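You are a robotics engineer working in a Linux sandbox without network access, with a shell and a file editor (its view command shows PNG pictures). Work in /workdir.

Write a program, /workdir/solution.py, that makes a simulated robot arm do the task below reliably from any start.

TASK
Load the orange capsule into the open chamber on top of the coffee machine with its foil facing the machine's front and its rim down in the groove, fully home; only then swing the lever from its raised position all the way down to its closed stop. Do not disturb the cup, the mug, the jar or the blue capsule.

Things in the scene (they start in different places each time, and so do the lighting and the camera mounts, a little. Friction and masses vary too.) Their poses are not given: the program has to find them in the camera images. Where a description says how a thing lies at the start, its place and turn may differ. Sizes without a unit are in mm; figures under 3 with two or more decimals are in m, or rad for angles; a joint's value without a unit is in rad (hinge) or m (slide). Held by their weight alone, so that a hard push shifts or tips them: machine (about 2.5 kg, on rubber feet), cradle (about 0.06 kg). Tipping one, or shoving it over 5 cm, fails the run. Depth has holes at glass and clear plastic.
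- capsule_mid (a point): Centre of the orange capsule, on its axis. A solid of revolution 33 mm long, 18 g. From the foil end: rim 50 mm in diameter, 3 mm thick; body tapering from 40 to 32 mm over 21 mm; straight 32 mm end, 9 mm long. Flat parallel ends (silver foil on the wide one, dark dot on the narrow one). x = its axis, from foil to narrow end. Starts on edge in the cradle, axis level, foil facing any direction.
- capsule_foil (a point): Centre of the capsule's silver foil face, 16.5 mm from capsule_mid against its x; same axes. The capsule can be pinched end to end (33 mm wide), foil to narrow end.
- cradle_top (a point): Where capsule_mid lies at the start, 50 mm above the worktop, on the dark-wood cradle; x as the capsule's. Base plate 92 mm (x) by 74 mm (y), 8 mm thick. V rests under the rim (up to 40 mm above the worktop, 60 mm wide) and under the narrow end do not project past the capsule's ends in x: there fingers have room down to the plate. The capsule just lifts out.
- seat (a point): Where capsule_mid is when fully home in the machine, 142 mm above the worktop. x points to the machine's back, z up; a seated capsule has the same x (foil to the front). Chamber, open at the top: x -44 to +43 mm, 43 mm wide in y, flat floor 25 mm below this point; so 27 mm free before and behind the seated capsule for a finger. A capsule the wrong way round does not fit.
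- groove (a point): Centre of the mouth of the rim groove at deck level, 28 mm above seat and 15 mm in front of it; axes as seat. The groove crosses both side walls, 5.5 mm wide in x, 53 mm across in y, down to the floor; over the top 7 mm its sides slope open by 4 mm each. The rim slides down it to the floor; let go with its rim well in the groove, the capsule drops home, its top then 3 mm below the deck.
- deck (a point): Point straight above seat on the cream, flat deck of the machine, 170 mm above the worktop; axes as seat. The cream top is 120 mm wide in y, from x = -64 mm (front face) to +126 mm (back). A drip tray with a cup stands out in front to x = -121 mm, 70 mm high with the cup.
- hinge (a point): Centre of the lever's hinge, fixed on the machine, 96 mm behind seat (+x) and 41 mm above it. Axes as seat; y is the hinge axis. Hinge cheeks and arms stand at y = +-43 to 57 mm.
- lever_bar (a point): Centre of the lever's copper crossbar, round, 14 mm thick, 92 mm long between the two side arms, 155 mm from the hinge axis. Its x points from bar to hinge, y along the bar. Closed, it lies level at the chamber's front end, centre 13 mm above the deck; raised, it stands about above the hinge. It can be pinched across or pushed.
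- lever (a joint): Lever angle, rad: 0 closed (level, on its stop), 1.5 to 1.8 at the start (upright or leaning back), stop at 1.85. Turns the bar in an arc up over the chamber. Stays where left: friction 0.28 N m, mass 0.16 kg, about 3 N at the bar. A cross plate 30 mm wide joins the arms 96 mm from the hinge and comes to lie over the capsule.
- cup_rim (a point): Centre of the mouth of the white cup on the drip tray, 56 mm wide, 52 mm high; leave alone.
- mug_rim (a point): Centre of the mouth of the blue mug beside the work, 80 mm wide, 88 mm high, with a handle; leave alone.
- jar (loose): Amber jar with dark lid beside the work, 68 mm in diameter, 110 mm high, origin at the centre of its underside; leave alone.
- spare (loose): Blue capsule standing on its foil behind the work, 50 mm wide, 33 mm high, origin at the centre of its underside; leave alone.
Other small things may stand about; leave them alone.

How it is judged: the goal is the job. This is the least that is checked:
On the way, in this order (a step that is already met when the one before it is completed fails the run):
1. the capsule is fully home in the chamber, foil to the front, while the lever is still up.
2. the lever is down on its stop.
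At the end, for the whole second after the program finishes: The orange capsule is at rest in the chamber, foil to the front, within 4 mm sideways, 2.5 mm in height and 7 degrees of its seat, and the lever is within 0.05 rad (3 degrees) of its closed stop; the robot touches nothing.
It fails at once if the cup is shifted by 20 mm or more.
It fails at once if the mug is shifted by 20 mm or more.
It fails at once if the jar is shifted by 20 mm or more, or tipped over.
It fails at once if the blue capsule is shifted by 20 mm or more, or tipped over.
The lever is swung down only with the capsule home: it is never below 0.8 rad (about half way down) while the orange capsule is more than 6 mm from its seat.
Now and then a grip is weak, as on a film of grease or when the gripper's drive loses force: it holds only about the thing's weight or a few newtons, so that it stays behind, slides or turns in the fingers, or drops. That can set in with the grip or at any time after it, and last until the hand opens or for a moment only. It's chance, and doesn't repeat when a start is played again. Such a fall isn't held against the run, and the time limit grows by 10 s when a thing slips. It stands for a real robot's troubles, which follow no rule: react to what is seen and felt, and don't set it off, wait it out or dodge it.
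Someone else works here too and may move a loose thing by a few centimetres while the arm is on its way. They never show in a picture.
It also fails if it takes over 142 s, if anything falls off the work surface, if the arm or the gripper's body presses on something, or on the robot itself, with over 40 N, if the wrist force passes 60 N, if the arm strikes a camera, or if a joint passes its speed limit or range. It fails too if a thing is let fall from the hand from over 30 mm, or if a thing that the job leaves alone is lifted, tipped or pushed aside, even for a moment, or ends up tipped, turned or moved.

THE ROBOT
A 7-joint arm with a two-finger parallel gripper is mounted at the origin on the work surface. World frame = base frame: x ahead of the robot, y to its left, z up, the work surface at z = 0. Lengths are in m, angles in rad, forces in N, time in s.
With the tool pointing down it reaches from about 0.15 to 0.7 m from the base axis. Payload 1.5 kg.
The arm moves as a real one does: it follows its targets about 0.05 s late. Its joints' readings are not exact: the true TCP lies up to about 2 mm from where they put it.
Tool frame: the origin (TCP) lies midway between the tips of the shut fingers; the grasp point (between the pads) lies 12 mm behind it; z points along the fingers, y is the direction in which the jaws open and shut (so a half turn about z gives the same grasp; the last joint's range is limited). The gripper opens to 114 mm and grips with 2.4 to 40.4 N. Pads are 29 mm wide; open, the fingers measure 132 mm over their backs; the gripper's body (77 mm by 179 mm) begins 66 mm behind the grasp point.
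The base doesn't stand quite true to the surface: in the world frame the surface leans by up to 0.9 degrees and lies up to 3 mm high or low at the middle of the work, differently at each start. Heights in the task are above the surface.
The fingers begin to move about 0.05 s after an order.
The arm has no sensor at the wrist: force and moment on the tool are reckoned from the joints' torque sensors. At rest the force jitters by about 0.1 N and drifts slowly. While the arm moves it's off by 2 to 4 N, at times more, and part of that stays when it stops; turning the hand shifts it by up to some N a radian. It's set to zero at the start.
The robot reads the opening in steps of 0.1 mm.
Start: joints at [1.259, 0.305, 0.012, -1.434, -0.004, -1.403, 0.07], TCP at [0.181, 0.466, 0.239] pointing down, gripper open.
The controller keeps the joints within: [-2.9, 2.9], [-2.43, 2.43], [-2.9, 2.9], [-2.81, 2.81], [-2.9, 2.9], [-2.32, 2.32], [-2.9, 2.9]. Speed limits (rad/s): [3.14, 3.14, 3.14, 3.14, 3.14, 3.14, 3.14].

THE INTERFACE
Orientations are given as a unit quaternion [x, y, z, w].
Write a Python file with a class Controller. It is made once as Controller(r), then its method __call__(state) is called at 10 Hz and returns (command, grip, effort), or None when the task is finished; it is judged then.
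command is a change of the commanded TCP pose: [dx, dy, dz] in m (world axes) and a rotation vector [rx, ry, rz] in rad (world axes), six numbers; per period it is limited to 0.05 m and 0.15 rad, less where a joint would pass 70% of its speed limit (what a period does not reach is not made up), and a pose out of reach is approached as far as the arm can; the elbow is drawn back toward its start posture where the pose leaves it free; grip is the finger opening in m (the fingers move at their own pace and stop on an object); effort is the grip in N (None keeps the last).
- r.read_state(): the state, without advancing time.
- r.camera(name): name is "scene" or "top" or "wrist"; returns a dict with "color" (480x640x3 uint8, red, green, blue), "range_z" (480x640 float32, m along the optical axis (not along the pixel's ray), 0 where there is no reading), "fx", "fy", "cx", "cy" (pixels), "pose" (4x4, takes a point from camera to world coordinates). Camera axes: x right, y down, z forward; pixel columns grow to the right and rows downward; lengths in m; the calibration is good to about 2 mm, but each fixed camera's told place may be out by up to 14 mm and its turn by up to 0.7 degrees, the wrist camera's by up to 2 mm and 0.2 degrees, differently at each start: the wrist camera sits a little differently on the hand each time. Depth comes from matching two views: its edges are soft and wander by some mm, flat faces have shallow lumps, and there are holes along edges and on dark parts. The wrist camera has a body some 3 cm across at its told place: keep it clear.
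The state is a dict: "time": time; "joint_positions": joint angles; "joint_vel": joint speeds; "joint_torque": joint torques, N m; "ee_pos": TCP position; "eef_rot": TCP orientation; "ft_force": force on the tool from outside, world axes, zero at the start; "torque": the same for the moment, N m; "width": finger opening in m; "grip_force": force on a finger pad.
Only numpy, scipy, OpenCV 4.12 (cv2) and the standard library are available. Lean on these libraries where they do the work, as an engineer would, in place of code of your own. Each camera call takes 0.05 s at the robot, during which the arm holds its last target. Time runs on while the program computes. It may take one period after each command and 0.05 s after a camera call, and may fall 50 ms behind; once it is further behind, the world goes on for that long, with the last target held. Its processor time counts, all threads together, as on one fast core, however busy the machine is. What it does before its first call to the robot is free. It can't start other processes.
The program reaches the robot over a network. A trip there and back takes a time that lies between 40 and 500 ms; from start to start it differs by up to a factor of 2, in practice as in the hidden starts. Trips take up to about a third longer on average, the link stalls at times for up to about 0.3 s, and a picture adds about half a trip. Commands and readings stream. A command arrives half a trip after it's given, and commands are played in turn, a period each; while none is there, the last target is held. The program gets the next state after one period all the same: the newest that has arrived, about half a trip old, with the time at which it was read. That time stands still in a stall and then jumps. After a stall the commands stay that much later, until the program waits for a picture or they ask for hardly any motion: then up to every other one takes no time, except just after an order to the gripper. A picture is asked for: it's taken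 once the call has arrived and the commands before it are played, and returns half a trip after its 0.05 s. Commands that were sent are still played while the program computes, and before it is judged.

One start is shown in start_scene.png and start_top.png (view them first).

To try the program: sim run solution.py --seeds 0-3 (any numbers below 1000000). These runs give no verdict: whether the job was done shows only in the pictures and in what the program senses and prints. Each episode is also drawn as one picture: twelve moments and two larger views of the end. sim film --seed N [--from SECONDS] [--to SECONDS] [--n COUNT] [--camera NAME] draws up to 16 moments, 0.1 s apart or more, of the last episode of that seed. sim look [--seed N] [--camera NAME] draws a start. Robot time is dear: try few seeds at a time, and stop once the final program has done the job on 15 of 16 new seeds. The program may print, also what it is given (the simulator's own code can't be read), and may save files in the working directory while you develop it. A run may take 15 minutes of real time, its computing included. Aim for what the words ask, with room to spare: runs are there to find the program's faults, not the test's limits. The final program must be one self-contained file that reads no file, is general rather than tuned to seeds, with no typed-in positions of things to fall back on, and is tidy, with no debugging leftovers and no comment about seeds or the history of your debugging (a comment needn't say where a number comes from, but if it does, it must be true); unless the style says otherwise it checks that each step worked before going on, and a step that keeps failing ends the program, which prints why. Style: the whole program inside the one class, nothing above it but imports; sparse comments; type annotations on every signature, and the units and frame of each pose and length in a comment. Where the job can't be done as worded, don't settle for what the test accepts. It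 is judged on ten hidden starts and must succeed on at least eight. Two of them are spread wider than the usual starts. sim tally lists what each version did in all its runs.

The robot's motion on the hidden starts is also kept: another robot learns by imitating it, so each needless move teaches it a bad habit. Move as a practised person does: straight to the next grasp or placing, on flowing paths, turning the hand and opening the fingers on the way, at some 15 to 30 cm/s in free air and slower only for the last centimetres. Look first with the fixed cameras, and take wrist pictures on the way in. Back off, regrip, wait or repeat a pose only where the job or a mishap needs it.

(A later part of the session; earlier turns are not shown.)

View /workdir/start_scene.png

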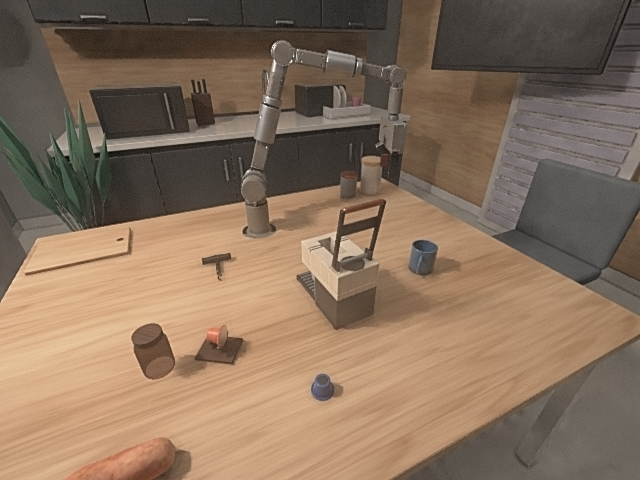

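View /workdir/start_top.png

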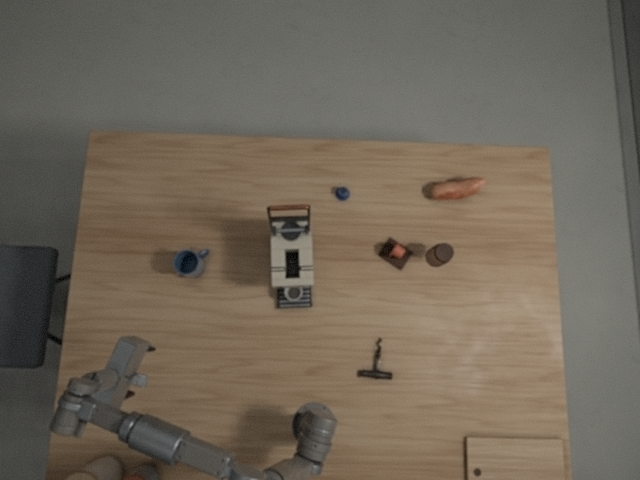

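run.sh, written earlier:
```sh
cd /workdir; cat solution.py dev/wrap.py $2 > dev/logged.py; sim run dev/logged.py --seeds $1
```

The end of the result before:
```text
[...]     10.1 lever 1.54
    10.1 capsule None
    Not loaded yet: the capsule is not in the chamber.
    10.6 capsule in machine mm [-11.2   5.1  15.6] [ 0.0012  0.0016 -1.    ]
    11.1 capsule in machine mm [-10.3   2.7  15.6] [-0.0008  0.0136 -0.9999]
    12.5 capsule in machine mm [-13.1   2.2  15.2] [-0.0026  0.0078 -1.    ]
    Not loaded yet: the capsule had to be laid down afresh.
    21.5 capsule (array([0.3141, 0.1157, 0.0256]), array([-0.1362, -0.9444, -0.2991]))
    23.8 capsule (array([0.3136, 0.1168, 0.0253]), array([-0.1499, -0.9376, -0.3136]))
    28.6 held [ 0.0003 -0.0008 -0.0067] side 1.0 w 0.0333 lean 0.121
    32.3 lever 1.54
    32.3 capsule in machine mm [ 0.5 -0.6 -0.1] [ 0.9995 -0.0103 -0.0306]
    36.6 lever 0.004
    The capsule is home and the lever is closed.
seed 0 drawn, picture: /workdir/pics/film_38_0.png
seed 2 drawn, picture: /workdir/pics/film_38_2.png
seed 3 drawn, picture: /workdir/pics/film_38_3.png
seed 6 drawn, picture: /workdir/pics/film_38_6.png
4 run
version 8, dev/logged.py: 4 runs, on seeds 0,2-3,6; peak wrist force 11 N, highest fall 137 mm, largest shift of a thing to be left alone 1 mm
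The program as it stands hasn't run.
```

```bash
cd /workdir; cat > /tmp/e.py <<'E'
from ed import *
meth('_plan_reposition','''
    def _plan_reposition(self, centre: np.ndarray, axis: np.ndarray) -> tuple[np.ndarray, np.ndarray]:
        """Poses for pinching the capsule across and for laying it down on its side."""
        # Each way to pinch: the TCP (m, world) and the hand's pitch.
        if abs(axis[2]) > self.STEEP:
            yaws = self.target[3] + np.arange(-3.0, 3.1, 0.3)
            ways = [(centre + [0, 0, 0.004 if axis[2] > 0 else 0.009], pitch) for pitch in (0.72, -0.72)]
        else:
            yaws = np.arctan2(axis[1], axis[0]) + np.pi * np.arange(-2, 3)
            ways = [(centre + 0.004 * axis - [0, 0, 0.006], pitch) for pitch in (0.0, 0.3, -0.3, 0.6, -0.6)]
        sink = 0.0  # m farther along the fingers
        rim = self._to_local(self.machine, centre - 0.015 * axis)  # m, machine frame
        if abs(rim[2] - self.DECK) < 0.012:
            # Hanging in the chamber's mouth it offers only its rim, to fingertips that touch the deck.
            ways, sink = [(self._to_world(self.machine, np.r_[rim[:2], self.DECK + 0.005]), 0.0)], 0.0045

        obstacles = self._obstacles()
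        yaws = sorted(yaws, key=lambda yaw: abs(yaw - self.target[3]))
        grasps = [np.r_[point, yaw, 0.0, pitch] for yaw, (point, pitch) in product(yaws, ways)]
        grasps = [self._backed_off(grasp, -sink) for grasp in grasps
                  if self._has_room(grasp, self.WIDE_OPENING, obstacles, 0.008)]
        pitches = (0.0, 0.35, -0.35, 0.72, -0.72, 0.97, -0.97)
        for spot, grasp, pitch in product(self._free_spots(centre, obstacles), grasps, pitches):
            laid = np.r_[spot, grasp[3:5], pitch]
            turn = self._frame(laid)[:3, :3] @ self._frame(grasp)[:3, :3].T
            laid[:3] -= turn @ (centre - grasp[:3])
            settles_on_side = -0.6 < (turn @ axis)[2] < 0.2
            if settles_on_side and self._has_room(laid, self.WIDE_OPENING, obstacles, 0.012):
                return grasp, laid
        raise RuntimeError("there is no room for the hand around the capsule")
''')
E
PYTHONPATH=dev python3 /tmp/e.py; rm data/r3964*; sh dev/run.sh 2 dev/drop.py | grep -v ' machine \[\|survey\|^    [01]\.. lever'; sim tally | tail -2; sed -n 1,420p solution.py
```

```bash
cd /workdir; sed -n '421,$p' solution.py; awk 'length>120{print FILENAME": "FNR}' solution.py
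```

```text
seed 2: ran (17.61 s, 0.5 s of it while the program computed)
  peaks (forces smoothed over 0.04 s; joint_speed as a share of its limit): {'wrist_N': 16.92, 'joint_speed': 0.61}
  printed:
    key 3964
    3.8 capsule (array([0.5775, 0.2154, 0.0501]), array([-0.9669, -0.2541, -0.0225]))
    9.0 held [ 0.0001 -0.0014 -0.0193] side 1.0 w 0.0331 lean 0.106
    9.3 INJECT hover [ 0.4541 -0.1522  0.1995  1.2826 -0.1055 -0.0127]
    11.8 lever 1.534
    11.8 capsule in machine mm [-0.7  0.9  0.3] [0.9997 0.0258 0.0057]
    16.2 lever 0.008
    The capsule is home and the lever is closed.
seed 2 drawn, picture: /workdir/pics/film_39_2.png
1 run
version 9, dev/logged.py: 1 runs, on seeds 2; peak wrist force 17 N, highest fall 22 mm, largest shift of a thing to be left alone 0 mm
The program as it stands hasn't run.
from collections import deque
from itertools import product
from types import SimpleNamespace
from typing import Any, Callable, Generator, Optional, Sequence

import cv2
import numpy as np
from scipy.interpolate import BPoly
from scipy.ndimage import map_coordinates, uniform_filter1d
from scipy.optimize import least_squares, minimize
from scipy.spatial.transform import Rotation


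class Controller:
    """Loads the orange capsule into the coffee machine, then pushes the lever shut.

    Units are m, rad, s and N; everything is in the world frame unless a comment names another.
    A pose is the TCP's [x, y, z, yaw, roll, pitch]; with no roll or pitch the tool points down.
    A frame is a 4x4 matrix, local to world. The machine frame is the seat's: x back, z up.
    A capsule is (centre, unit axis from foil to narrow end).
    """

    PERIOD = 0.1  # s
    FAST, NEAR, SLOW = 0.28, 0.13, 0.055  # m/s
    TURN_RATE = 1.3  # rad/s
    TRIES = 6

    EFFORT = 14.0  # N
    LENGTH = 0.033  # m, capsule end to end
    WIDE_OPENING, PICK_OPENING, RELEASE_OPENING = 0.076, 0.066, 0.045  # m between the pads
    STEEP = 0.8  # vertical part of the axis of a capsule that counts as standing on end
    GRIP_DEPTH = 0.016  # m from the TCP back to the held capsule's axis
    STANDOFF = 0.085  # m back from a grasp along the tool, where the wrist camera looks

    SEAT_HEIGHT = 0.142  # m above the worktop
    DECK = 0.028  # m, machine frame z
    HINGE = np.array([0.096, 0.0, 0.041])  # m, machine frame
    LEVER, BAR_RADIUS = 0.155, 0.007  # m
    BEHIND_BAR = 0.08  # rad of lever angle between bar and fingers as they come down
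    OVER_BAR = np.array([0.0, 0.0, 0.036, 0.0, 0.0, 0.0])  # pose offset from there, m, world

    # Centre and half size of body, bracket, camera and wrist; m, tool frame.
    HAND = np.array([[[0.0, 0.0, -0.137], [0.023, 0.090, 0.046]],
                     [[-0.038, 0.0, -0.110], [0.018, 0.020, 0.033]],
                     [[0.083, -0.014, -0.164], [0.018, 0.018, 0.018]],
                     [[0.0, 0.0, -0.265], [0.035, 0.035, 0.085]]])
    FINGER = 0.009  # m thick
    # The wrist camera's told frame; m, tool frame.
    MOUNT = np.array([[0.0, -0.95622, -0.29265, 0.0833],
                      [1.0, 0.0, 0.0, -0.0145],
                      [0.0, -0.29265, 0.95622, -0.1640],
                      [0.0, 0.0, 0.0, 1.0]])
    SHOULDER = np.array([0.0, 0.0, 0.202])  # m, world
    UPPER_ARM, FOREARM, WRIST = 0.438, 0.372, 0.319  # m; WRIST is from its joint to the TCP
    STRETCH = 0.775  # m from shoulder to wrist joint, well short of a straight elbow
    START = np.array([0.1807, 0.4662, 0.2385])  # m, world: the TCP as commanded at the start

    def __init__(self, r: Any) -> None:
        self.robot = r
        self.state: dict = {}
        self.target = np.zeros(6)  # commanded pose
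        self.home = np.zeros(6)  # start pose
        self.opening = self.PICK_OPENING
        self.machine: Optional[np.ndarray] = None  # frame
        self.machine_seen_closely = False
        self.lever = 0.0  # rad
        self.side = 1.0  # +1 if the held capsule's axis is the tool's y, -1 if against it
        self.clutter = np.zeros((0, 3))  # m, world: points on the things to leave alone
        self.cradle = np.zeros((0, 3))  # m, world: points on the cradle
        self.first_range: dict[str, np.ndarray] = {}  # m, each fixed camera's depth at the start
        self.first_seen = np.zeros(3)  # m, world: the capsule's centre at the start
        self.steps = self._job()

    def __call__(self, state: dict) -> Optional[tuple[np.ndarray, float, float]]:
        self.state = state
        try:
            return next(self.steps, None)
        except RuntimeError as reason:
            print(f"Giving up: {reason}.")
            return None

    # The job. A step returns None if it worked, else what went wrong.

    def _job(self) -> Generator:
        self.target = self.home = np.r_[self.START, self._measured_pose()[3], 0.0, 0.0]
        capsule = self._survey()
        for attempt in range(self.TRIES):
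            if attempt:
                capsule = yield from self._search()
            fault = (yield from self._pick(capsule, attempt > 0)) or (yield from self._load())
            if not fault:
                break
            print(f"Not loaded yet: {fault}.")
        else:
            raise RuntimeError(f"the capsule is not home after {self.TRIES} tries")
        for _ in range(3):
            fault = yield from self._close_lever()
            if not fault:
                print("The capsule is home and the lever is closed.")
                return
            print(f"Not closed yet: {fault}.")
        raise RuntimeError("the lever does not reach its stop")

    def _survey(self) -> tuple[np.ndarray, np.ndarray]:
        """Finds machine, lever and clutter with the fixed cameras; returns the capsule."""
        top, scene = self._look("top"), self._look("scene")
        self._locate_machine(top)
        self._measure_lever(top, 0.09)
        axes = self._level_axes(36)
        sightings = [self._match_cradle(view, spot, axes)
                     for view in (top, scene) for spot in self._spot_capsule(view)[:3]]
        if not sightings:
            raise RuntimeError("the orange capsule is not in sight")
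        groups = [[s for s in sightings if np.linalg.norm(s[0] - spot) < 0.06] for spot, _ in sightings]
        group = max(groups, key=lambda g: sum(match for _, match in g).max())
        centre = np.mean([spot for spot, _ in group], axis=0)

        # Both cameras' views of the capsule together place things better than the top one alone.
        correction = (centre - group[0][0]) * [1, 1, 0]
        points = top.points[self._loose(top) & (top.height < 0.15)] + correction
        self.machine[:3, 3] += correction
        points = points[np.linalg.norm(points[:, :2] - centre[:2], axis=1) > 0.06]
        points = np.vstack([points, points * [1, 1, 0.5]])
        self.clutter = np.unique(np.round(points / 0.014), axis=0) * 0.014
        self.first_seen = centre
        self.first_range = {view.name: view.range_z for view in (top, scene)}
        return centre, axes[sum(match for _, match in group).argmax()]

    def _search(self) -> Generator:
        """Returns the capsule after a mishap, once it has stopped rolling."""
        capsule = self._glimpse()
        if capsule is None:
            yield from self._travel(self.home)
            capsule = self._glimpse()
        if capsule is None:
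            raise RuntimeError("the capsule is lost from sight")
        for _ in range(6):
            before, capsule = capsule, self._glimpse() or capsule
            if np.linalg.norm(capsule[0] - before[0]) < 0.004:
                break
        if not self.machine_seen_closely and abs(self._to_local(self.machine, capsule[0])[1]) < 0.18:
            yield from self._travel(self._over_chamber() + [0, 0, 0.04, 0, 0, 0])
            self._locate_machine(self._look("wrist"))
        return capsule

    def _glimpse(self) -> Optional[tuple[np.ndarray, np.ndarray]]:
        """The capsule from whichever camera shows it; a fixed camera leaves its axis a guess."""
        for name in ("wrist", "top", "scene"):
            view = self._look(name)
            for centre in self._spot_capsule(view):
                capsule = self._fit_loose_capsule(view, centre) if name == "wrist" else (centre, self.machine[:3, 0])
                if capsule:
                    return capsule
        return None

    def _pick(self, capsule: tuple[np.ndarray, np.ndarray], after_mishap: bool) -> Generator:
        grasp = self._plan_grasp(*capsule)
        self.opening = self.PICK_OPENING
        for _ in range(5):
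            expected = capsule[0]
            yield from self._travel(self._viewpoint(expected, grasp))
            capsule = self._fit_loose_capsule(self._look("wrist"), expected)
            if capsule is None:
                return "the capsule is not where it was seen"
            grasp = self._plan_grasp(*capsule)
            if np.linalg.norm(capsule[0] - expected) > (0.006 if after_mishap else 0.04):
                continue
            if grasp is None:
                return (yield from self._reposition(*capsule))
            if np.linalg.norm((grasp.pose - self.target)[3:]) < 0.6:
                break
        else:
            return "the capsule does not keep still"

        if not after_mishap:
            self.cradle = self._cradle_points(*capsule)
        self.side, self.opening = grasp.side, grasp.opening
        above = self._backed_off(grasp.pose, 0.06)
        speeds = [self.NEAR, self.NEAR if grasp.opening == self.PICK_OPENING else self.SLOW]
        if (yield from self._move([above, grasp.pose], speeds, self._force_guard(8.0))):
            yield from self._move([above], self.NEAR)
            return "the fingers met something on the way to the capsule"
        yield from self._pinch()
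        if not self._holding():
            self.opening = grasp.opening
            yield from self._hold(4)
            yield from self._move([above], self.NEAR)
            return "the fingers did not close on the capsule's ends"
        return None

    def _reposition(self, centre: np.ndarray, axis: np.ndarray) -> Generator:
        """Takes a capsule whose ends can't be reached by its sides and lays it on a free spot."""
        grasp, laid = self._plan_reposition(centre, axis)
        self.opening = self.WIDE_OPENING
        yield from self._travel(self._backed_off(grasp, 0.06), last=[grasp])
        yield from self._pinch()
        up = np.array([0, 0, 0.03, 0, 0, 0])  # pose offset; m, world
        if self.state["width"] > 0.025:
            yield from self._travel(laid + up, [self._backed_off(grasp, 0.04)], [laid],
                                    lambda: self.state["width"] < 0.025)
        self.opening = self.WIDE_OPENING
        yield from self._hold(4)
        yield from self._move([self._backed_off(self.target, 0.07)], self.NEAR)
        return "the capsule had to be laid down afresh"

    def _load(self) -> Generator:
        hover = self._over_chamber()
        lift = self._backed_off(self.target, 0.045)
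        if (yield from self._travel(hover, [lift], stop=lambda: not self._holding())):
            return "the capsule slipped from the fingers"

        for _ in range(3):
            yield from self._hold(1)
            view = self._look("wrist")
            held = self._fit_held_capsule(view)
            if held is None or not self._holding():
                return "the capsule slipped from the fingers"
            self._locate_machine(view)
            # Heights of the capsule's centre above the seat; a leaning rim would bind lower down.
            heights = [0.066, 0.048, 0.025, 0.003 + 0.08 * self._lean(0.02)]
            path = [self._machine_pose([0.0, 0.0, h], self._lean(h), held) for h in heights]
            blocked = self._force_guard(12.0)
            speeds = [self.NEAR, self.NEAR * 0.7, self.SLOW, self.SLOW]
            if not (yield from self._move(path, speeds, lambda: blocked() or not self._holding())):
                break
            if not self._holding():
                break
            yield from self._move([path[0], hover], self.NEAR)
        else:
            raise RuntimeError("the rim does not enter the groove")

        self.opening = self.RELEASE_OPENING
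        yield from self._hold(2)
        view = yield from self._rise_to_lever()
        fit = self._fit_loose_capsule(view, self.machine[:3, 3], self.machine[:3, 0])
        if fit is None:
            return "the capsule is not in the chamber"
        offset = self._to_local(self.machine, fit[0])
        if np.any(np.abs(offset) > [0.005, 0.005, 0.003]) or fit[1] @ self.machine[:3, 0] < 0.98:
            return "the capsule is not fully home"
        return None

    def _rise_to_lever(self) -> Generator:
        """Leaves the chamber for a place ahead of the bar; returns a view of both."""
        out = self._machine_pose([-0.05 * self._lean(0.06), 0.0, 0.045], self._lean(0.06))
        bar = self._on_lever(self.lever, self.LEVER)
        lean = self._reach_lean(self.lever + self.BEHIND_BAR, self.OVER_BAR)
        past = self._machine_pose([min(bar[0] - 0.108, 0.0), 0.0, 0.13], max(lean / 2, self._lean(0.06)))
        ahead = self._machine_pose(bar + [-0.055, 0.0, 0.022], lean * 0.7)
        if self.target[2] > out[2]:
            out = self.target
        for pose in self._trajectory([out, past, ahead], [self.NEAR, self.FAST, self.FAST]):
            if pose[2] > out[2]:
                self.opening = 0.0
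            yield self._command(pose)
        view = self._look("wrist")
        self._locate_machine(view)
        self._measure_lever(view, 0.142)
        return view

    def _close_lever(self) -> Generator:
        """The shut fingers draw the bar forward, slide over it and press it onto the stop."""
        angles = np.linspace(self.lever + self.BEHIND_BAR, 0.06, 40)
        stations = [0.3, 0.65, 1.0, 1.3]  # rad of lever angle
        leans = [*map(self._reach_lean, stations), self._reach_lean(angles[0], self.OVER_BAR)]
        arc = [self._push_pose(a, np.interp(a, [*stations, max(angles[0], 1.5)], leans)) for a in angles]
        # The last pose lies a little past the stop; the arm yields that much with a few newtons.
        path = [arc[0] + self.OVER_BAR, *arc, self._push_pose(-0.024, 0.0)]
        speeds = [0.2, self.NEAR, *np.interp(angles[1:], [0.06, 0.4], [0.08, 0.16]), 0.04]
        if not (yield from self._move(path, speeds, self._force_guard(16.0))):
            yield from self._hold(1)
        yield from self._move([self._backed_off(self.target, 0.055)], 0.2)
        self._measure_lever(self._look("wrist"), 0.142)
        return None if self.lever < 0.03 else f"the lever stands at {self.lever:.2f} rad"

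    # Planning

    def _plan_grasp(self, centre: np.ndarray, axis: np.ndarray) -> Optional[SimpleNamespace]:
        """The end-to-end pinch with room around it that needs the least turning."""
        if abs(axis[2]) > self.STEEP:
            return None
        options = []
        for side in (1.0, -1.0):
            yaw = self._unwrap(np.arctan2(axis[1], axis[0]) + side * np.pi / 2, centre)
            turns = np.abs([yaw - self.target[3], self._loading_yaw(side) - yaw])
            ways = np.linalg.norm([self.target[:3], self.machine[:3, 3]] - centre, axis=1)
            turning = np.sum(np.maximum(turns / self.TURN_RATE, ways / self.FAST) + 0.4 * turns)
            twist = self._loading_yaw(side) - np.arctan2(self.machine[1, 3], self.machine[0, 3])
            turning += 10 * max(abs(twist) - 2.3, 0)
            for skew, pitch, opening, depth in product(
                    (0.0, 0.13, -0.13), (0.0, 0.3, -0.3, 0.6, -0.6),
                    (self.PICK_OPENING, 0.053, self.RELEASE_OPENING), (self.GRIP_DEPTH, 0.006)):
                cost = turning + 60 * abs(skew) + 20 * abs(pitch) - 100 * opening - 100 * depth
                options.append((cost, side, opening, depth, (yaw, skew - side * np.arcsin(axis[2]), pitch)))
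        obstacles = self._obstacles()
        for margin, (_, side, opening, depth, angles) in product((0.018, 0.003), sorted(options)):
            pose = self._backed_off(np.r_[centre, angles], -depth)
            if self._has_room(pose, opening, obstacles, margin):
                return SimpleNamespace(pose=pose, side=side, opening=opening)
        return None

    def _plan_reposition(self, centre: np.ndarray, axis: np.ndarray) -> tuple[np.ndarray, np.ndarray]:
        """Poses for pinching the capsule across and for laying it down on its side."""
        # Each way to pinch: the TCP (m, world) and the hand's pitch.
        if abs(axis[2]) > self.STEEP:
            yaws = self.target[3] + np.arange(-3.0, 3.1, 0.3)
            ways = [(centre + [0, 0, 0.004 if axis[2] > 0 else 0.009], pitch) for pitch in (0.72, -0.72)]
        else:
            yaws = np.arctan2(axis[1], axis[0]) + np.pi * np.arange(-2, 3)
            ways = [(centre + 0.004 * axis - [0, 0, 0.006], pitch) for pitch in (0.0, 0.3, -0.3, 0.6, -0.6)]
        sink = 0.0  # m farther along the fingers
        rim = self._to_local(self.machine, centre - 0.015 * axis)  # m, machine frame
        if abs(rim[2] - self.DECK) < 0.012:
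            # Hanging in the chamber's mouth it offers only its rim, to fingertips that touch the deck.
            ways, sink = [(self._to_world(self.machine, np.r_[rim[:2], self.DECK + 0.005]), 0.0)], 0.0045

        obstacles = self._obstacles()
        yaws = sorted(yaws, key=lambda yaw: abs(yaw - self.target[3]))
        grasps = [np.r_[point, yaw, 0.0, pitch] for yaw, (point, pitch) in product(yaws, ways)]
        grasps = [self._backed_off(grasp, -sink) for grasp in grasps
                  if self._has_room(grasp, self.WIDE_OPENING, obstacles, 0.008)]
        pitches = (0.0, 0.35, -0.35, 0.72, -0.72, 0.97, -0.97)
        for spot, grasp, pitch in product(self._free_spots(centre, obstacles), grasps, pitches):
            laid = np.r_[spot, grasp[3:5], pitch]
            turn = self._frame(laid)[:3, :3] @ self._frame(grasp)[:3, :3].T
            laid[:3] -= turn @ (centre - grasp[:3])
            settles_on_side = -0.6 < (turn @ axis)[2] < 0.2
            if settles_on_side and self._has_room(laid, self.WIDE_OPENING, obstacles, 0.012):
                return grasp, laid
        raise RuntimeError("there is no room for the hand around the capsule")

    def _free_spots(self, near: np.ndarray, obstacles: np.ndarray) -> list[np.ndarray]:
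        """Places (m, world) for the capsule's centre just above open worktop, the nearest first."""
        below = self._to_local(self.machine, near) * [1, 1, 0] + [0, 0, 0.028 - self.SEAT_HEIGHT]
        spots = [self._to_world(self.machine, below + distance * way)
                 for distance in (0.0, 0.06, 0.12, 0.18, 0.24) for way in self._level_axes(12 if distance else 1)]
        berth = 0.06 + 0.45 * np.minimum(obstacles[:, 2], 0.15)  # m, wider for tall things
        return [spot for spot in spots if 0.33 < np.hypot(*spot[:2]) < 0.62
                and np.all(np.linalg.norm(obstacles[:, :2] - spot[:2], axis=1) > berth)]

    def _has_room(self, pose: np.ndarray, opening: float, obstacles: np.ndarray, margin: float) -> bool:
        """Whether the hand can come straight in to `pose`, its body `margin` m clear."""
        if not self._reachable(pose):
            return False
        for distance in (0.0, 0.03, 0.06):
            body, fingers = self._clearance(self._backed_off(pose, distance), opening, obstacles)
            if body < margin or fingers < 0.002:
                return False
        return True

    def _viewpoint(self, centre: np.ndarray, grasp: Optional[SimpleNamespace]) -> np.ndarray:
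        """A pose on the way in to the grasp, drawn up and away from the lever if room is short."""
        upright = np.r_[centre, self._loading_yaw(self.side), 0.0, 0.0]
        pose = self._backed_off(grasp.pose if grasp else upright, self.STANDOFF)
        away = (centre - self._to_world(self.machine, self.HINGE))[:2]
        poses = pose + np.outer(np.arange(0.0, 0.15, 0.01), np.r_[away / np.linalg.norm(away), 0.6, 0, 0, 0])
        obstacles = self._obstacles()
        return max(poses, key=lambda p: min(0.02, *self._clearance(p, self.PICK_OPENING, obstacles)))

    def _over_chamber(self) -> np.ndarray:
        """Pose on the way in to the chamber from which the groove shows past the held capsule."""
        return self._machine_pose([-0.035, -0.008 * self.side, 0.074], self._lean(0.06))

    def _lean(self, height: float) -> float:
        """Forward lean that keeps the hand off the lever, the capsule `height` m above the seat."""
        angle = max(self.lever - 0.03, 1.49)  # allows for the top camera's error
        points = np.array([self._on_lever(angle, radius) for radius in (0.085, 0.11, self.LEVER)])
        back, up = points[:, 0], points[:, 2] - height
        needed = self.HAND[0, 1, 1] + self.BAR_RADIUS + 0.003
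        bottom, top = -self.HAND[0, 0, 2] + np.array([-1, 1]) * self.HAND[0, 1, 2] - self.GRIP_DEPTH
        beside = np.interp(up, [bottom - 0.015, bottom, top + 0.015, top + 0.03], [0, 1, 1, 0])
        return float(np.clip(np.max(beside * (needed - back) / up), 0.0, 0.125))

    def _reach_lean(self, angle: float, offset: np.ndarray | float = 0.0) -> float:
        """Least forward lean that reaches the bar at `angle`, the pose shifted by `offset`."""
        for lean in np.arange(0.0, 0.8, 0.025):
            wrist = self._backed_off(self._push_pose(angle, lean) + offset, self.WRIST)[:3]
            if np.linalg.norm(wrist - self.SHOULDER) < self.STRETCH:
                return float(lean)
        raise RuntimeError("the lever is out of reach")

    def _push_pose(self, angle: float, lean: float) -> np.ndarray:
        """Pose at which the shut fingers touch the bar with the lever at `angle`."""
        # The bar's centre, m ahead of and beyond the TCP. It passes under the tips in one level
        # stroke, which runs on a little because the wrist yields sideways.
        slope = angle + lean
        ahead = np.interp(slope, [0.3, 0.99, 1.04, 1.14], [0.0, -0.004, self.FINGER, self.FINGER + self.BAR_RADIUS])
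        beyond = np.interp(slope, [1.04, 1.14, 1.42], [self.BAR_RADIUS, 0.0, -0.013])
        return self._machine_pose(self._on_lever(angle, self.LEVER), lean, [0.0, -self.side * ahead, beyond])

    def _on_lever(self, angle: float, radius: float) -> np.ndarray:
        """Point on the lever's centre line; m, machine frame."""
        return self.HINGE + radius * np.array([-np.cos(angle), 0.0, np.sin(angle)])

    def _loading_yaw(self, side: float) -> float:
        heading = np.arctan2(self.machine[1, 0], self.machine[0, 0])
        return self._unwrap(heading + side * np.pi / 2, self.machine[:3, 3])

    def _machine_pose(self, point: Sequence[float], lean: float,
                      carried: Sequence[float] = (0.0, 0.0, 0.0)) -> np.ndarray:
        """Pose, jaws along the chamber, that puts `carried` (m, tool) at `point` (m, machine)."""
        local = self._frame(np.array([0, 0, 0, self.side * np.pi / 2, -self.side * lean, 0]))
        local[:3, 3] = point - local[:3, :3] @ carried
        return self._pose(self.machine @ local)

    def _reachable(self, pose: np.ndarray) -> bool:
        """Whether the arm, elbow up, takes `pose` well within its joints' ranges and clear of the bar."""
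        pointing = self._frame(pose)[:3, 2]
        wrist = pose[:3] - self.WRIST * pointing - self.SHOULDER
        stretch, bearing = np.linalg.norm(wrist), np.arctan2(wrist[1], wrist[0])
        if not 0.30 < stretch < self.STRETCH or abs(pose[3] - bearing) > 2.6 or np.hypot(*wrist[:2]) < 0.17:
            return False
        slope = np.arcsin(wrist[2] / stretch) - np.arccos(
            (self.FOREARM ** 2 + stretch ** 2 - self.UPPER_ARM ** 2) / (2 * self.FOREARM * stretch))
        forearm = np.array([np.cos(slope) * np.cos(bearing), np.cos(slope) * np.sin(bearing), np.sin(slope)])
        to_bar = self._to_world(self.machine, self._on_lever(self.lever, self.LEVER)) - self.SHOULDER - wrist
        to_bar -= np.clip(to_bar @ forearm, -self.FOREARM, 0) * forearm
        return bool(0.4 < np.arccos(pointing @ forearm) < 2.15 and np.linalg.norm(to_bar) > 0.1)

    def _obstacles(self) -> np.ndarray:
```

```text
        """Points on the machine, its lever, the cup and the clutter; m, world."""
        def block(*spans: tuple[float, float, int]) -> np.ndarray:
            return np.array(list(product(*(np.linspace(*span) for span in spans))))

        # m, machine frame
        deck = block((-0.064, 0.126, 14), (-0.06, 0.06, 9), (self.DECK, self.DECK, 1))
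        deck = deck[(np.abs(deck[:, 0]) > 0.044) | (np.abs(deck[:, 1]) > 0.022)]
        parts = [deck,
                 block((-0.044, 0.043, 2), (-0.02, 0.02, 5), (-0.02, self.DECK, 3)),
                 block((-0.044, 0.043, 11), (-0.0215, 0.0215, 2), (self.DECK, self.DECK, 1)),
                 block((-0.064, 0.126, 12), (-0.06, 0.06, 2), (-0.13, 0.005, 6)),
                 block((-0.064, 0.126, 2), (-0.045, 0.045, 6), (-0.13, 0.005, 6)),
                 block((-0.064, 0.126, 2), (-0.06, 0.06, 2), (-0.138, 0.02, 20)),
                 block((-0.121, -0.075, 4), (-0.06, 0.06, 8), (-0.124, -0.124, 1)),
                 block((-0.105, -0.075, 3), (-0.028, 0.028, 4), (-0.1, -0.072, 2))]
        across = block((0, 0, 1), (-0.055, 0.055, 9), (0, 0, 1))
        for radius in (0.0, 0.03, 0.055, 0.081, 0.111, 0.135, self.LEVER):
            parts += [self._on_lever(self.lever, radius) + across + [x, 0, 0] for x in (-0.007, 0.007)]
        return np.vstack([self._to_world(self.machine, np.vstack(parts)), self.clutter, self.cradle])

    @staticmethod
    def _cradle_points(centre: np.ndarray, axis: np.ndarray) -> np.ndarray:
        """Points (m, world) on the cradle under a capsule that lies in it."""
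        # m, capsule frame
        plate = product(np.linspace(-0.046, 0.046, 8), np.linspace(-0.037, 0.037, 6), [-0.042])
        rests = [(x, side * y, z) for side in (1, -1) for x, y, z in (
            (-0.013, 0.03, -0.01), (-0.013, 0.03, -0.025), (-0.013, 0.012, -0.025), (0.012, 0.018, -0.012))]
        return centre + np.array([*plate, *rests]) @ [axis, np.cross([0, 0, 1], axis), [0, 0, 1]]

    def _finger_boxes(self, opening: float) -> np.ndarray:
        """Centre and half size of each finger; m, tool frame."""
        return np.array([[[0.0, side * (opening + self.FINGER) / 2, -0.047],
                          [0.0145, self.FINGER / 2, 0.047]] for side in (1, -1)])

    def _clearance(self, pose: np.ndarray, opening: float, obstacles: np.ndarray) -> tuple[float, float]:
        """Distance in m of the hand, and of its fingers, from `obstacles` (world) and the worktop."""
        centres, halves = np.vstack([self.HAND, self._finger_boxes(opening)]).transpose(1, 0, 2)
        frame = self._frame(pose)
        local = self._to_local(frame, obstacles)
        local = local[(np.hypot(local[:, 0], local[:, 1]) < 0.15) & (local[:, 2] < 0.05)]
        gaps = np.linalg.norm(np.maximum(np.abs(local[:, None] - centres) - halves, 0), axis=2)
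        heights = self._to_local(self.machine, self._to_world(frame, centres))[:, 2] + self.SEAT_HEIGHT
        heights -= halves @ np.abs(self.machine[:3, 2] @ frame[:3, :3])
        gaps = np.minimum(gaps.min(axis=0, initial=0.05), heights)
        return gaps[:-2].min(), gaps[-2:].min()

    # Motion

    def _travel(self, goal: np.ndarray, first: Sequence[np.ndarray] = (), last: Sequence[np.ndarray] = (),
                stop: Optional[Callable[[], bool]] = None) -> Generator:
        """Moves through `first`, by a clear curve to `goal`, and on through `last`."""
        curve = self._route(first[-1] if first else self.target, goal)[1:]
        speeds = [0.18] * len(first) + [self.FAST] * len(curve) + [0.08] * len(last)
        return (yield from self._move([*first, *curve, *last], speeds, stop))

    def _route(self, start: np.ndarray, goal: np.ndarray) -> np.ndarray:
        """Poses along the shortest curve with room to spare, or else along the roomiest."""
        obstacles, opening = self._obstacles(), max(self.opening, self.state["width"])

        def room(pose: np.ndarray) -> float:
            return min(self._clearance(pose, opening, obstacles))

        at_start, at_goal = room(start), room(goal)
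        floor = min(0.006, at_start - 0.003, at_goal - 0.003)  # m
        best, least = None, np.inf
        for poses in self._curves(start, goal):
            run = self._run(poses[:, :3])
            wanted = np.minimum(0.04, np.minimum(at_start + 0.1 * run, at_goal + 0.1 * (run[-1] - run)))
            shortfall = 0.0
            for pose, want in zip(poses[1:-1], wanted[1:-1]):
                gap = room(pose)
                shortfall = max(shortfall, want - gap if gap > floor else np.inf,
                                0.0 if self._reachable(pose) else 0.02)
                if shortfall >= least - 0.002:
                    break
            else:
                best, least = poses, shortfall
            if least < 0.006:
                break
        if best is None:
            raise RuntimeError("there is no clear way for the hand")
        return best

    def _curves(self, start: np.ndarray, goal: np.ndarray) -> Generator:
        """Cubic curves of poses, bowed up, ahead of or beside the machine, the shortest first."""
        ends = self._to_local(self.machine, np.array([start[:3], goal[:3]]))
        bezier = BPoly(np.eye(4)[:, None], [0, 1])
        outward = np.sign(ends[:, 1].sum())
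        polygons = []
        for shares, rise, ahead, aside in product(((0.33, 0.67), (0.0, 0.4), (0.6, 1.0), (0.0, 1.0)),
                                                  (None, 0.0, 0.05, 0.14), (0.0, 0.06, 0.14, 0.24), (0.0, 0.1, 0.2)):
            knots = ends[0] + np.outer(shares, ends[1] - ends[0]) + [-ahead, outward * aside, 0]
            if rise is not None:
                knots[:, 2] = ends[:, 2].max() + rise
            polygons.append(self._to_world(self.machine, np.vstack([ends[0], knots, ends[1]])))
        lengths = np.linalg.norm(np.diff(bezier(np.linspace(0, 1, 12)) @ polygons, axis=1), axis=2).sum(axis=1)
        turn = (goal - start)[3:]
        # The hand turns all along the way, or late, or early.
        for index, span in product(np.argsort(lengths), ((0.0, 1.0), (0.35, 1.0), (0.0, 0.65))):
            count = 3 + int(lengths[index] / 0.025 + np.linalg.norm(turn) / 0.3)
            points = bezier(np.linspace(0, 1, count)) @ polygons[index]
            run = self._run(points)
            yield np.c_[points, start[3:] + np.outer(np.interp(run / run[-1], span, (0, 1)), turn)]

    def _trajectory(self, path: Sequence[np.ndarray], speeds: float | Sequence[float]) -> np.ndarray:
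        """One pose per period from the target through `path`, corners and speed changes blended."""
        knots = np.array([self.target, *path])
        legs = np.diff(knots, axis=0)
        durations = np.maximum(np.linalg.norm(legs[:, :3], axis=1) / speeds,
                               np.linalg.norm(legs[:, 3:], axis=1) / self.TURN_RATE)
        times = np.r_[0, np.cumsum(durations + 1e-6)]
        ticks = (np.arange(int(np.ceil(times[-1] / self.PERIOD)) + 3) - 1) * self.PERIOD
        poses = np.column_stack([np.interp(ticks, times, column) for column in knots.T])
        return uniform_filter1d(poses, 4, axis=0, mode="nearest", origin=-1)

    def _move(self, path: Sequence[np.ndarray], speeds: float | Sequence[float],
              stop: Optional[Callable[[], bool]] = None) -> Generator:
        """Follows `path`; returns True if `stop` cut it short."""
        for pose in self._trajectory(path, speeds):
            yield self._command(pose)
            if stop and stop():
                return True
        return False

    def _command(self, pose: np.ndarray) -> tuple[np.ndarray, float, float]:
        turn = Rotation.from_matrix(self._frame(pose)[:3, :3] @ self._frame(self.target)[:3, :3].T)
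        change = np.r_[pose[:3] - self.target[:3], turn.as_rotvec()]
        self.target = pose
        return change, self.opening, self.EFFORT

    def _hold(self, periods: int) -> Generator:
        for _ in range(periods):
            yield self._command(self.target)

    def _pinch(self) -> Generator:
        """Closes the fingers until they press, stop or meet."""
        start, self.opening = self.opening, 0.0
        until = self.state["time"] + 2.5
        while self.state["time"] < until and self.state["width"] > 0.02:
            before = self.state
            yield from self._hold(1)
            now = self.state
            stopped = now["time"] > before["time"] + 0.04 and abs(now["width"] - before["width"]) < 0.0005
            if now["width"] < start - 0.004 and (stopped or (self._holding() and now["grip_force"] > self.EFFORT / 2)):
                return

    def _holding(self) -> bool:
        return abs(self.state["width"] - self.LENGTH) < 0.003

    def _force_guard(self, limit: float) -> Callable[[], bool]:
        """A test for a change in the force on the tool: a lasting `limit` N, or twice that at once."""
        tare, recent = self.state["ft_force"], deque([0.0], maxlen=3)

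        def exceeded() -> bool:
            recent.append(np.linalg.norm(self.state["ft_force"] - tare))
            return min(recent) > limit or recent[-1] > 2 * limit

        return exceeded

    # Vision

    def _look(self, name: str) -> SimpleNamespace:
        """A picture with, for each pixel, its point (m, world) and height above the worktop (m)."""
        view = SimpleNamespace(name=name, **self.robot.camera(name))
        self.state = self.robot.read_state()
        reached = self._measured_pose()
        # The state is a little newer than the picture, so the wrist camera tells where the tool was.
        view.tool = view.pose @ np.linalg.inv(self.MOUNT) if name == "wrist" else self._frame(reached)
        if not np.allclose(reached, self.target, rtol=0, atol=[0.009] * 3 + [0.04] * 3):
            self.target = reached  # what the arm's limits cut from a command is not made up
        rows, columns = np.indices(view.range_z.shape, dtype=np.float32)
        rays = np.dstack([(columns - view.cx) / view.fx, (rows - view.cy) / view.fy, np.ones_like(rows)])
        view.pose = np.array(view.pose, np.float32)
        view.rays = cv2.transform(rays.astype(np.float32), view.pose[:3, :3])
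        view.points = view.rays * view.range_z[..., None] + view.pose[:3, 3]
        view.valid = view.range_z > 0

        sample = view.points[::5, ::5][view.valid[::5, ::5]]
        sample = sample[(np.abs(sample[:, 2]) < 0.045) & (np.hypot(sample[:, 0], sample[:, 1]) < 0.9)]
        if len(sample) < 100:
            raise RuntimeError(f"the {name} camera does not see the worktop")
        basis = np.c_[sample[:, :2], np.ones(len(sample))]
        plane = np.array([0.0, 0.0, np.median(sample[:, 2])])
        for tolerance in (0.015, 0.007, 0.004, 0.003):
            flat = np.abs(basis @ plane - sample[:, 2]) < tolerance
            plane = np.linalg.lstsq(basis[flat], sample[flat, 2], rcond=None)[0]
        view.height = view.points @ np.float32([-plane[0], -plane[1], 1]) - np.float32(plane[2])
        if name != "wrist":
            # A fixed camera's told height is less sure than the worktop's.
            error = np.median(sample[flat & (sample[:, 0] > 0.25), 2])
            view.points[..., 2] -= error
            view.pose[2, 3] -= error
            plane[2] -= error
        view.plane = plane  # worktop z = plane . (x, y, 1)

        red, green, blue = cv2.split(cv2.GaussianBlur(view.color.astype(np.float32), (0, 0), 0.8))
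        view.orange = (red - green > 0.24 * red + 12) & (green - blue > 0.14 * (red - green))
        view.blue = blue > 1.2 * red + 5
        return view

    def _locate_machine(self, view: SimpleNamespace) -> None:
        """Sets the machine frame from the deck's shape in depth, then from its edges in colour."""
        deck_height = self.SEAT_HEIGHT + self.DECK
        on_deck = view.valid & (np.abs(view.height - deck_height) < 0.008)
        evidence = on_deck.astype(np.float32) - (view.valid & (view.height < deck_height - 0.012))
        if self.machine is None:
            solid = cv2.morphologyEx(on_deck.astype(np.uint8), cv2.MORPH_OPEN, np.ones((3, 3)))
            count, labels, stats, _ = cv2.connectedComponentsWithStats(solid)
            if count < 2:
                raise RuntimeError("the machine is not in sight")
            centre = view.points[labels == 1 + stats[1:, cv2.CC_STAT_AREA].argmax()].mean(axis=0)
            headings, cell = np.arange(-np.pi, np.pi, 0.06), 0.003
        else:
            centre = self.machine[:3, 3]
            headings = np.arctan2(self.machine[1, 0], self.machine[0, 0]) + np.linspace(-0.12, 0.12, 9)
            cell = 0.002

        def deck_frame(x: float, y: float, heading: float) -> np.ndarray:
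            tilt = Rotation.from_rotvec([view.plane[1], -view.plane[0], 0])
            frame = np.eye(4)
            frame[:3, :3] = (tilt * Rotation.from_rotvec([0, 0, heading])).as_matrix()
            frame[:3, 3] = x, y, view.plane @ [x, y, 1] + deck_height
            return frame

        def grid(half: float) -> np.ndarray:
            line = np.arange(-round(half / cell), round(half / cell) + 1) * cell
            return np.dstack([*np.meshgrid(line, line), np.zeros((len(line), len(line)))])

        x, y, _ = np.moveaxis(grid(0.09), 2, 0)  # m, machine frame
        template = np.where((x > -0.064) & (np.abs(y) < 0.06), 1.0, -1.0).astype(np.float32)
        template[(np.abs(x + 0.0005) < 0.0435) & (np.abs(y) < 0.0215)] = -2.0
        field, matches = grid(0.18), []
        for heading in headings:
            points = self._to_world(deck_frame(*centre[:2], heading), field)
            seen = cv2.remap(evidence, self._project(view, points).astype(np.float32), None, cv2.INTER_LINEAR)
            _, score, _, (column, row) = cv2.minMaxLoc(cv2.matchTemplate(seen, template, cv2.TM_CCORR))
            matches.append((score, *points[row + len(x) // 2, column + len(x) // 2, :2], heading))
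        score, *rough = max(matches)
        if score < 0.3 * np.abs(template).sum():
            raise RuntimeError(f"the {view.name} camera does not show the machine's deck")

        # Edge points and their normals toward the cream side: the groove's dark slopes, and the
        # chamber's edge nearer the camera, behind which the dark floor shows.
        near = np.sign(self._to_local(deck_frame(*rough), view.pose[:3, 3])[1])
        edges = [([-0.015 + way * gap, wall * y, 0], [way * out, 0, 0])
                 for way, wall, (gap, out), y in product((1, -1), (1, -1), ((0.0065, 1), (0.003, -1)),
                                                         np.linspace(0.03, 0.056, 12))]
        edges += [([x, near * 0.0215, 0], [0, near, 0])
                  for x in np.linspace(-0.038, 0.036, 75) if abs(x + 0.015) > 0.009]
        spots, normals = np.array(edges).transpose(1, 0, 2)
        pixel = np.linalg.norm(view.pose[:3, 3] - deck_frame(*rough)[:3, 3]) / view.fx  # m
        grey = cv2.GaussianBlur(view.color[..., 1].astype(np.float32), (0, 0), max(0.0006 / pixel, 0.3))
        hidden = cv2.dilate((view.valid & (view.height > deck_height + 0.012)).astype(np.float32), np.ones((11, 11)))

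        def sample(image: np.ndarray, place: np.ndarray, points: np.ndarray) -> np.ndarray:
            pixels = self._project(view, self._to_world(deck_frame(*place), points))
            return map_coordinates(image, pixels.T[::-1], order=1, mode="nearest")

        shown = sample(hidden, rough, spots) == 0
        step = normals[shown] * np.clip(pixel, 0.001, 0.002)
        pairs = np.vstack([spots[shown] + step, spots[shown] - step])
        signs = np.repeat([-1.0, 1.0], shown.sum())

        def dullness(place: np.ndarray) -> float:
            return float(signs @ sample(grey, place, pairs))

        shifts = np.linspace(-1.5, 1.5, 7) * cell
        start = min((np.add(rough, [dx, dy, 0]) for dx, dy in product(shifts, shifts)), key=dullness)
        simplex = start + np.vstack([np.zeros(3), np.diag([0.001, 0.001, 0.02])])
        best = minimize(dullness, start, method="Nelder-Mead",
                        options={"initial_simplex": simplex, "xatol": 2e-4, "fatol": 5.0}).x
        if view.name == "wrist":
            self.clutter[:, :2] += best[:2] - centre[:2]  # it shared the top camera's error
            self.machine_seen_closely = True
        self.machine = deck_frame(*best)
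        self.machine[:3, 3] -= self.DECK * self.machine[:3, 2]

    def _measure_lever(self, view: SimpleNamespace, beyond: float) -> None:
        """Sets the lever's angle from its parts that are more than `beyond` m from the hinge."""
        raised = view.valid & (view.height > self.SEAT_HEIGHT + self.DECK + 0.01)
        points, rays = view.points[raised], view.rays[raised]
        inside = points + 0.8 * self.BAR_RADIUS * rays / np.linalg.norm(rays, axis=1, keepdims=True)
        x, y, z = (self._to_local(self.machine, inside) - self.HINGE).T
        angles, radii = np.arctan2(z, -x), np.hypot(x, z)
        keep = (np.abs(y) < 0.055) & (radii > beyond) & (radii < self.LEVER + 0.015) & (angles < 2.0)
        angles = angles[keep][~self._on_hand(view, points[keep])]
        if len(angles) < 15:
            raise RuntimeError(f"the {view.name} camera does not show the lever")
        self.lever = float(np.median(angles))

    def _on_hand(self, view: SimpleNamespace, points: np.ndarray) -> np.ndarray:
        local = self._to_local(view.tool, points)
        slack = np.array([0.03, 0.006, 0.004]) if view.name == "wrist" else 0.03  # m, tool frame
        carriages = [[[0.0, 0.0, -0.088], [0.02, 0.09, 0.012]]]  # m, tool frame
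        found = np.zeros(len(points), bool)
        for centre, half in np.vstack([self.HAND, carriages, self._finger_boxes(self.state["width"])]):
            found |= np.all(np.abs(local - centre) < half + slack, axis=1)
        return found

    def _loose(self, view: SimpleNamespace) -> np.ndarray:
        """Mask of what rises from the worktop and is neither machine nor robot."""
        lowest = 0.019 if view.name == "top" else 0.013  # m, above the cradle's plate and the noise
        mask = view.valid & (view.height > lowest) & (view.height < 0.23)
        points = view.points[mask]
        x, y, z = self._to_local(self.machine, points).T
        slack = 0.006 if view.name == "wrist" else 0.02  # m
        within = (np.abs(y) < 0.06 + slack) & (x > -0.121 - slack) & (x < 0.126 + slack)
        in_mouth = (np.abs(x) < 0.044 - slack) & (np.abs(y) < 0.023 - slack) & (z > -0.008)
        lying_on = (x < 0.075) & (view.orange[mask] | (z > self.DECK + slack)) | in_mouth
        reach = np.hypot(points[:, 0], points[:, 1])
        keep = (~within | lying_on) & (reach > 0.15) & (reach < 0.95)
        keep[keep] = ~self._on_hand(view, points[keep])
        mask[mask] = keep
        return mask

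    def _spot_capsule(self, view: SimpleNamespace) -> list[np.ndarray]:
        """Centres (m, world) of the loose things of the capsule's size, the most orange first."""
        mask = self._loose(view) & ~view.blue
        if view.name in self.first_range:
            first = self.first_range[view.name]
            mask &= (first - view.range_z > 0.01) | (np.linalg.norm(view.points - self.first_seen, axis=2) < 0.06)
        mask = cv2.medianBlur(mask.astype(np.uint8), 3)
        _, labels, stats, _ = cv2.connectedComponentsWithStats(mask)
        spots = []
        for label in 1 + np.flatnonzero(stats[1:, cv2.CC_STAT_AREA] > 40):
            blob = (labels == label) & view.valid
            orange = np.count_nonzero(view.orange[blob])
            area = np.count_nonzero(blob) * (np.median(view.range_z[blob]) / view.fx) ** 2  # m^2
            # Foil up on the machine, it shows hardly any orange.
            on_machine = view.name == "wrist" and np.median(view.height[blob]) > self.SEAT_HEIGHT
            if 4e-4 < area < 3.8e-3 and (orange > 3 or on_machine):
                ray = view.rays[blob].mean(axis=0)
                spots.append((orange, view.pose[:3, 3] + ray * (np.percentile(view.range_z[blob], 20) + 0.016)))
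        return [centre for _, centre in sorted(spots, key=lambda spot: -spot[0]) if np.hypot(*centre[:2]) < 0.8]

    def _match_cradle(self, view: SimpleNamespace, spot: np.ndarray,
                      axes: np.ndarray) -> tuple[np.ndarray, np.ndarray]:
        """Draws the capsule in its cradle for each axis; returns its centre and how well each matches."""
        eye, up = view.pose[:3, 3], np.array([0.0, 0.0, 1.0])
        centre = eye + (spot - eye) * (view.plane @ [*spot[:2], 1] + 0.05 - eye[2]) / (spot[2] - eye[2])
        middle = self._project(view, centre)
        patch = cv2.getRectSubPix(view.color, (64, 64), tuple(middle)).astype(np.float32)
        red, green, _ = cv2.split(cv2.resize(patch, None, fx=2, fy=2))
        picture = np.dstack([np.clip((red - 1.2 * green) / 35, 0, 1), green / np.median(green)])
        turns = np.linspace(0, 2 * np.pi, 24)[:, None]
        worktop, wood, orange, foil = (0.0, 1.0), (0.0, 0.4), (1.0, 0.7), (0.0, 0.8)
        scores = []
        for axis in axes:
            across = np.cross(axis, up)
            circle = np.cos(turns) * across + np.sin(turns) * up
            face, rim, neck, waist, end = (along * axis + radius * circle for along, radius in (
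                (-0.0165, 0.025), (-0.0135, 0.025), (-0.0135, 0.02), (0.0075, 0.016), (0.0165, 0.016)))
            plate = [x * axis + y * across - 0.042 * up for x, y in product((-0.046, 0.046), (-0.037, 0.037))]
            parts = [(plate, wood), ((face, rim), orange), ((neck, waist, end), orange)]
            if axis @ (centre - eye) > 0:
                parts.append((face, foil))
            drawing = np.full((208, 208, 2), worktop, np.float32)
            for offsets, shade in parts:
                pixels = (self._project(view, centre + np.vstack(offsets)) - middle) * 4 + 104
                cv2.fillConvexPoly(drawing, cv2.convexHull(np.round(pixels).astype(np.int32)), shade)
            drawing = cv2.GaussianBlur(cv2.pyrDown(drawing), (0, 0), 1.5)
            scores.append(cv2.matchTemplate(picture, drawing, cv2.TM_CCOEFF_NORMED).max())
        return centre, np.array(scores)

    def _fit_loose_capsule(self, view: SimpleNamespace, near: np.ndarray,
                           likely: Optional[np.ndarray] = None) -> Optional[tuple[np.ndarray, np.ndarray]]:
        """The capsule in a wrist picture, looked for around `near` (m, world)."""
        mask = self._loose(view) & ~view.blue
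        mask[mask] = np.linalg.norm(view.points[mask] - near, axis=1) < 0.085
        count, labels, stats, _ = cv2.connectedComponentsWithStats(
            cv2.morphologyEx(mask.astype(np.uint8), cv2.MORPH_CLOSE, np.ones((5, 5))))
        blobs = [(labels == label) & mask for label in range(1, count) if stats[label, cv2.CC_STAT_AREA] > 300]
        level = self._level_axes(8)
        axes = [likely] if likely is not None else [*level, np.array([0, 0, 1.0]), np.array([0, 0, -1.0])]
        for blob in sorted(blobs, key=lambda b: np.linalg.norm(view.points[b].mean(axis=0) - near)):
            points = self._thin(view.points[blob], 150)
            ray = view.rays[blob].mean(axis=0)
            centre = np.median(points, axis=0) + 0.014 * ray / np.linalg.norm(ray)
            fits = [self._fit_shape(view, points, points[:0], centre, axis, 0.003) for axis in axes]
            fits = [self._refine_capsule(view, blob, *fit[1:]) for fit in sorted(fits, key=lambda f: f[0])[:2]]
            misfit, centre, axis = min(fits, key=lambda f: f[0])
            core = centre + np.array(list(product((-0.008, 0.0, 0.008), repeat=3)))  # m, world
            seen = map_coordinates(view.range_z, self._project(view, core).T[::-1], order=0)
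            see_through = np.mean(seen > self._to_local(view.pose, core)[:, 2])
            if misfit < 1.2 and see_through < 0.15:
                return centre, axis
        return None

    def _fit_held_capsule(self, view: SimpleNamespace) -> Optional[np.ndarray]:
        """Centre (m, tool frame) of the held capsule; it shares the camera's error with the groove."""
        mask = view.orange & view.valid
        local = self._to_local(view.tool, view.points[mask])
        mask[mask] = np.all(np.abs(local - [0, 0, -0.01]) < [0.045, 0.02, 0.05], axis=1)
        if mask.sum() < 1500:
            return None
        centre = self._to_world(view.tool, np.array([0.0, 0.0, -self.GRIP_DEPTH]))
        axis = self.side * view.tool[:3, 1]
        points = self._thin(view.points[mask], 200)
        _, centre, _ = self._fit_shape(view, points, points[:0], centre, axis, 0.003, False)
        _, centre, _ = self._refine_capsule(view, mask, centre, axis, False)
        return self._to_local(view.tool, centre)

    def _refine_capsule(self, view: SimpleNamespace, blob: np.ndarray, centre: np.ndarray, axis: np.ndarray,
                        may_turn: bool = True) -> tuple[float, np.ndarray, np.ndarray]:
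        """Fits depth and the orange outline together, since depth is soft at the edges."""
        def grown(mask: np.ndarray, size: int) -> np.ndarray:
            return cv2.dilate(mask.astype(np.uint8), np.ones((size, size), np.uint8)) > 0

        orange = (view.orange & grown(blob, 9)).astype(np.uint8)
        contours, _ = cv2.findContours(orange, cv2.RETR_EXTERNAL, cv2.CHAIN_APPROX_NONE)
        outline = cv2.drawContours(np.zeros_like(orange), [c for c in contours if len(c) > 40], -1, 1) > 0
        behind = view.range_z > self._to_local(view.pose, centre)[2] + 0.022
        rays = self._thin(view.rays[outline & grown(behind, 9)], 100)
        return self._fit_shape(view, self._thin(view.points[blob], 300), rays, centre, axis, 0.001, may_turn)

    def _fit_shape(self, view: SimpleNamespace, points: np.ndarray, rays: np.ndarray, centre: np.ndarray,
                   axis: np.ndarray, scale: float, may_turn: bool = True) -> tuple[float, np.ndarray, np.ndarray]:
        """Misfit and capsule that `points` lie on and `rays` graze, to within about `scale` m."""
        eye = view.pose[:3, 3]
        rays = rays / np.linalg.norm(rays, axis=1, keepdims=True)
        ranges = (rays @ (centre - eye))[:, None] + np.linspace(-0.024, 0.024, 33)
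        grazing = eye + rays[:, None] * ranges[..., None]
        sideways = np.linalg.svd(axis[None])[2][1:] / 0.02

        def moved(change: np.ndarray) -> tuple[np.ndarray, np.ndarray]:
            turned = axis + change[3:] @ sideways if may_turn else axis
            return centre + change[:3], turned / np.linalg.norm(turned)

        def residuals(change: np.ndarray) -> np.ndarray:
            capsule = moved(change)
            gaps = self._capsule_distance(points, *capsule)
            if len(rays):
                gaps = np.r_[gaps, 2 * self._capsule_distance(grazing, *capsule).min(axis=1)]
            return gaps / scale

        fit = least_squares(residuals, np.zeros(5 if may_turn else 3), loss="cauchy", x_scale=0.005,
                            ftol=2e-3, max_nfev=15)
        return (2 * fit.cost / len(fit.fun), *moved(fit.x))

    # Geometry

    @staticmethod
    def _capsule_distance(points: np.ndarray, centre: np.ndarray, axis: np.ndarray) -> np.ndarray:
        """Approximate signed distance in m from the capsule's surface."""
        offset = points - centre
        along = offset @ axis
        radius = np.sqrt(np.maximum(np.einsum("...i,...i", offset, offset) - along ** 2, 0))
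        body = np.maximum(np.abs(along) - 0.0165, radius - np.interp(along, [-0.0135, 0.0075], [0.02, 0.016]))
        return np.minimum(body, np.maximum(np.abs(along + 0.015) - 0.0015, radius - 0.025))

    @staticmethod
    def _run(points: np.ndarray) -> np.ndarray:
        """Distance in m along a line of points."""
        return np.r_[0, np.cumsum(np.linalg.norm(np.diff(points, axis=0), axis=1) + 1e-6)]

    @staticmethod
    def _level_axes(count: int) -> np.ndarray:
        headings = np.arange(count) * 2 * np.pi / count
        return np.column_stack([np.cos(headings), np.sin(headings), np.zeros(count)])

    @staticmethod
    def _thin(rows: np.ndarray, count: int) -> np.ndarray:
        return rows[np.linspace(0, len(rows) - 1, min(count, len(rows))).astype(int)].astype(float)

    @staticmethod
    def _unwrap(yaw: float, position: np.ndarray) -> float:
        """The same yaw within a half turn of the arm's bearing, as the last joint needs it."""
        bearing = np.arctan2(position[1], position[0])
        return float(bearing + (yaw - bearing + np.pi) % (2 * np.pi) - np.pi)

    @staticmethod
    def _frame(pose: np.ndarray) -> np.ndarray:
        frame = np.eye(4)
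        frame[:3, :3] = Rotation.from_euler("ZXY", pose[3:]).as_matrix() * [1, -1, -1]
        frame[:3, 3] = pose[:3]
        return frame

    def _pose(self, frame: np.ndarray) -> np.ndarray:
        yaw, roll, pitch = Rotation.from_matrix(frame[:3, :3] * [1, -1, -1]).as_euler("ZXY")
        return np.r_[frame[:3, 3], self._unwrap(yaw, frame[:3, 3]), roll, pitch]

    def _measured_pose(self) -> np.ndarray:
        return self._pose(np.c_[Rotation.from_quat(self.state["eef_rot"]).as_matrix(), self.state["ee_pos"]])

    def _backed_off(self, pose: np.ndarray, distance: float) -> np.ndarray:
        """`pose` drawn back along the fingers by `distance` m."""
        return np.r_[pose[:3] - distance * self._frame(pose)[:3, 2], pose[3:]]

    @staticmethod
    def _to_world(frame: np.ndarray, points: np.ndarray) -> np.ndarray:
        return points @ frame[:3, :3].T + frame[:3, 3]

    @staticmethod
    def _to_local(frame: np.ndarray, points: np.ndarray) -> np.ndarray:
        return (points - frame[:3, 3]) @ frame[:3, :3]

    def _project(self, view: SimpleNamespace, points: np.ndarray) -> np.ndarray:
        """Pixel (column, row) of each point (m, world)."""
        local = self._to_local(view.pose, points)
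        return local[..., :2] / local[..., 2:] * [view.fx, view.fy] + [view.cx, view.cy]
```

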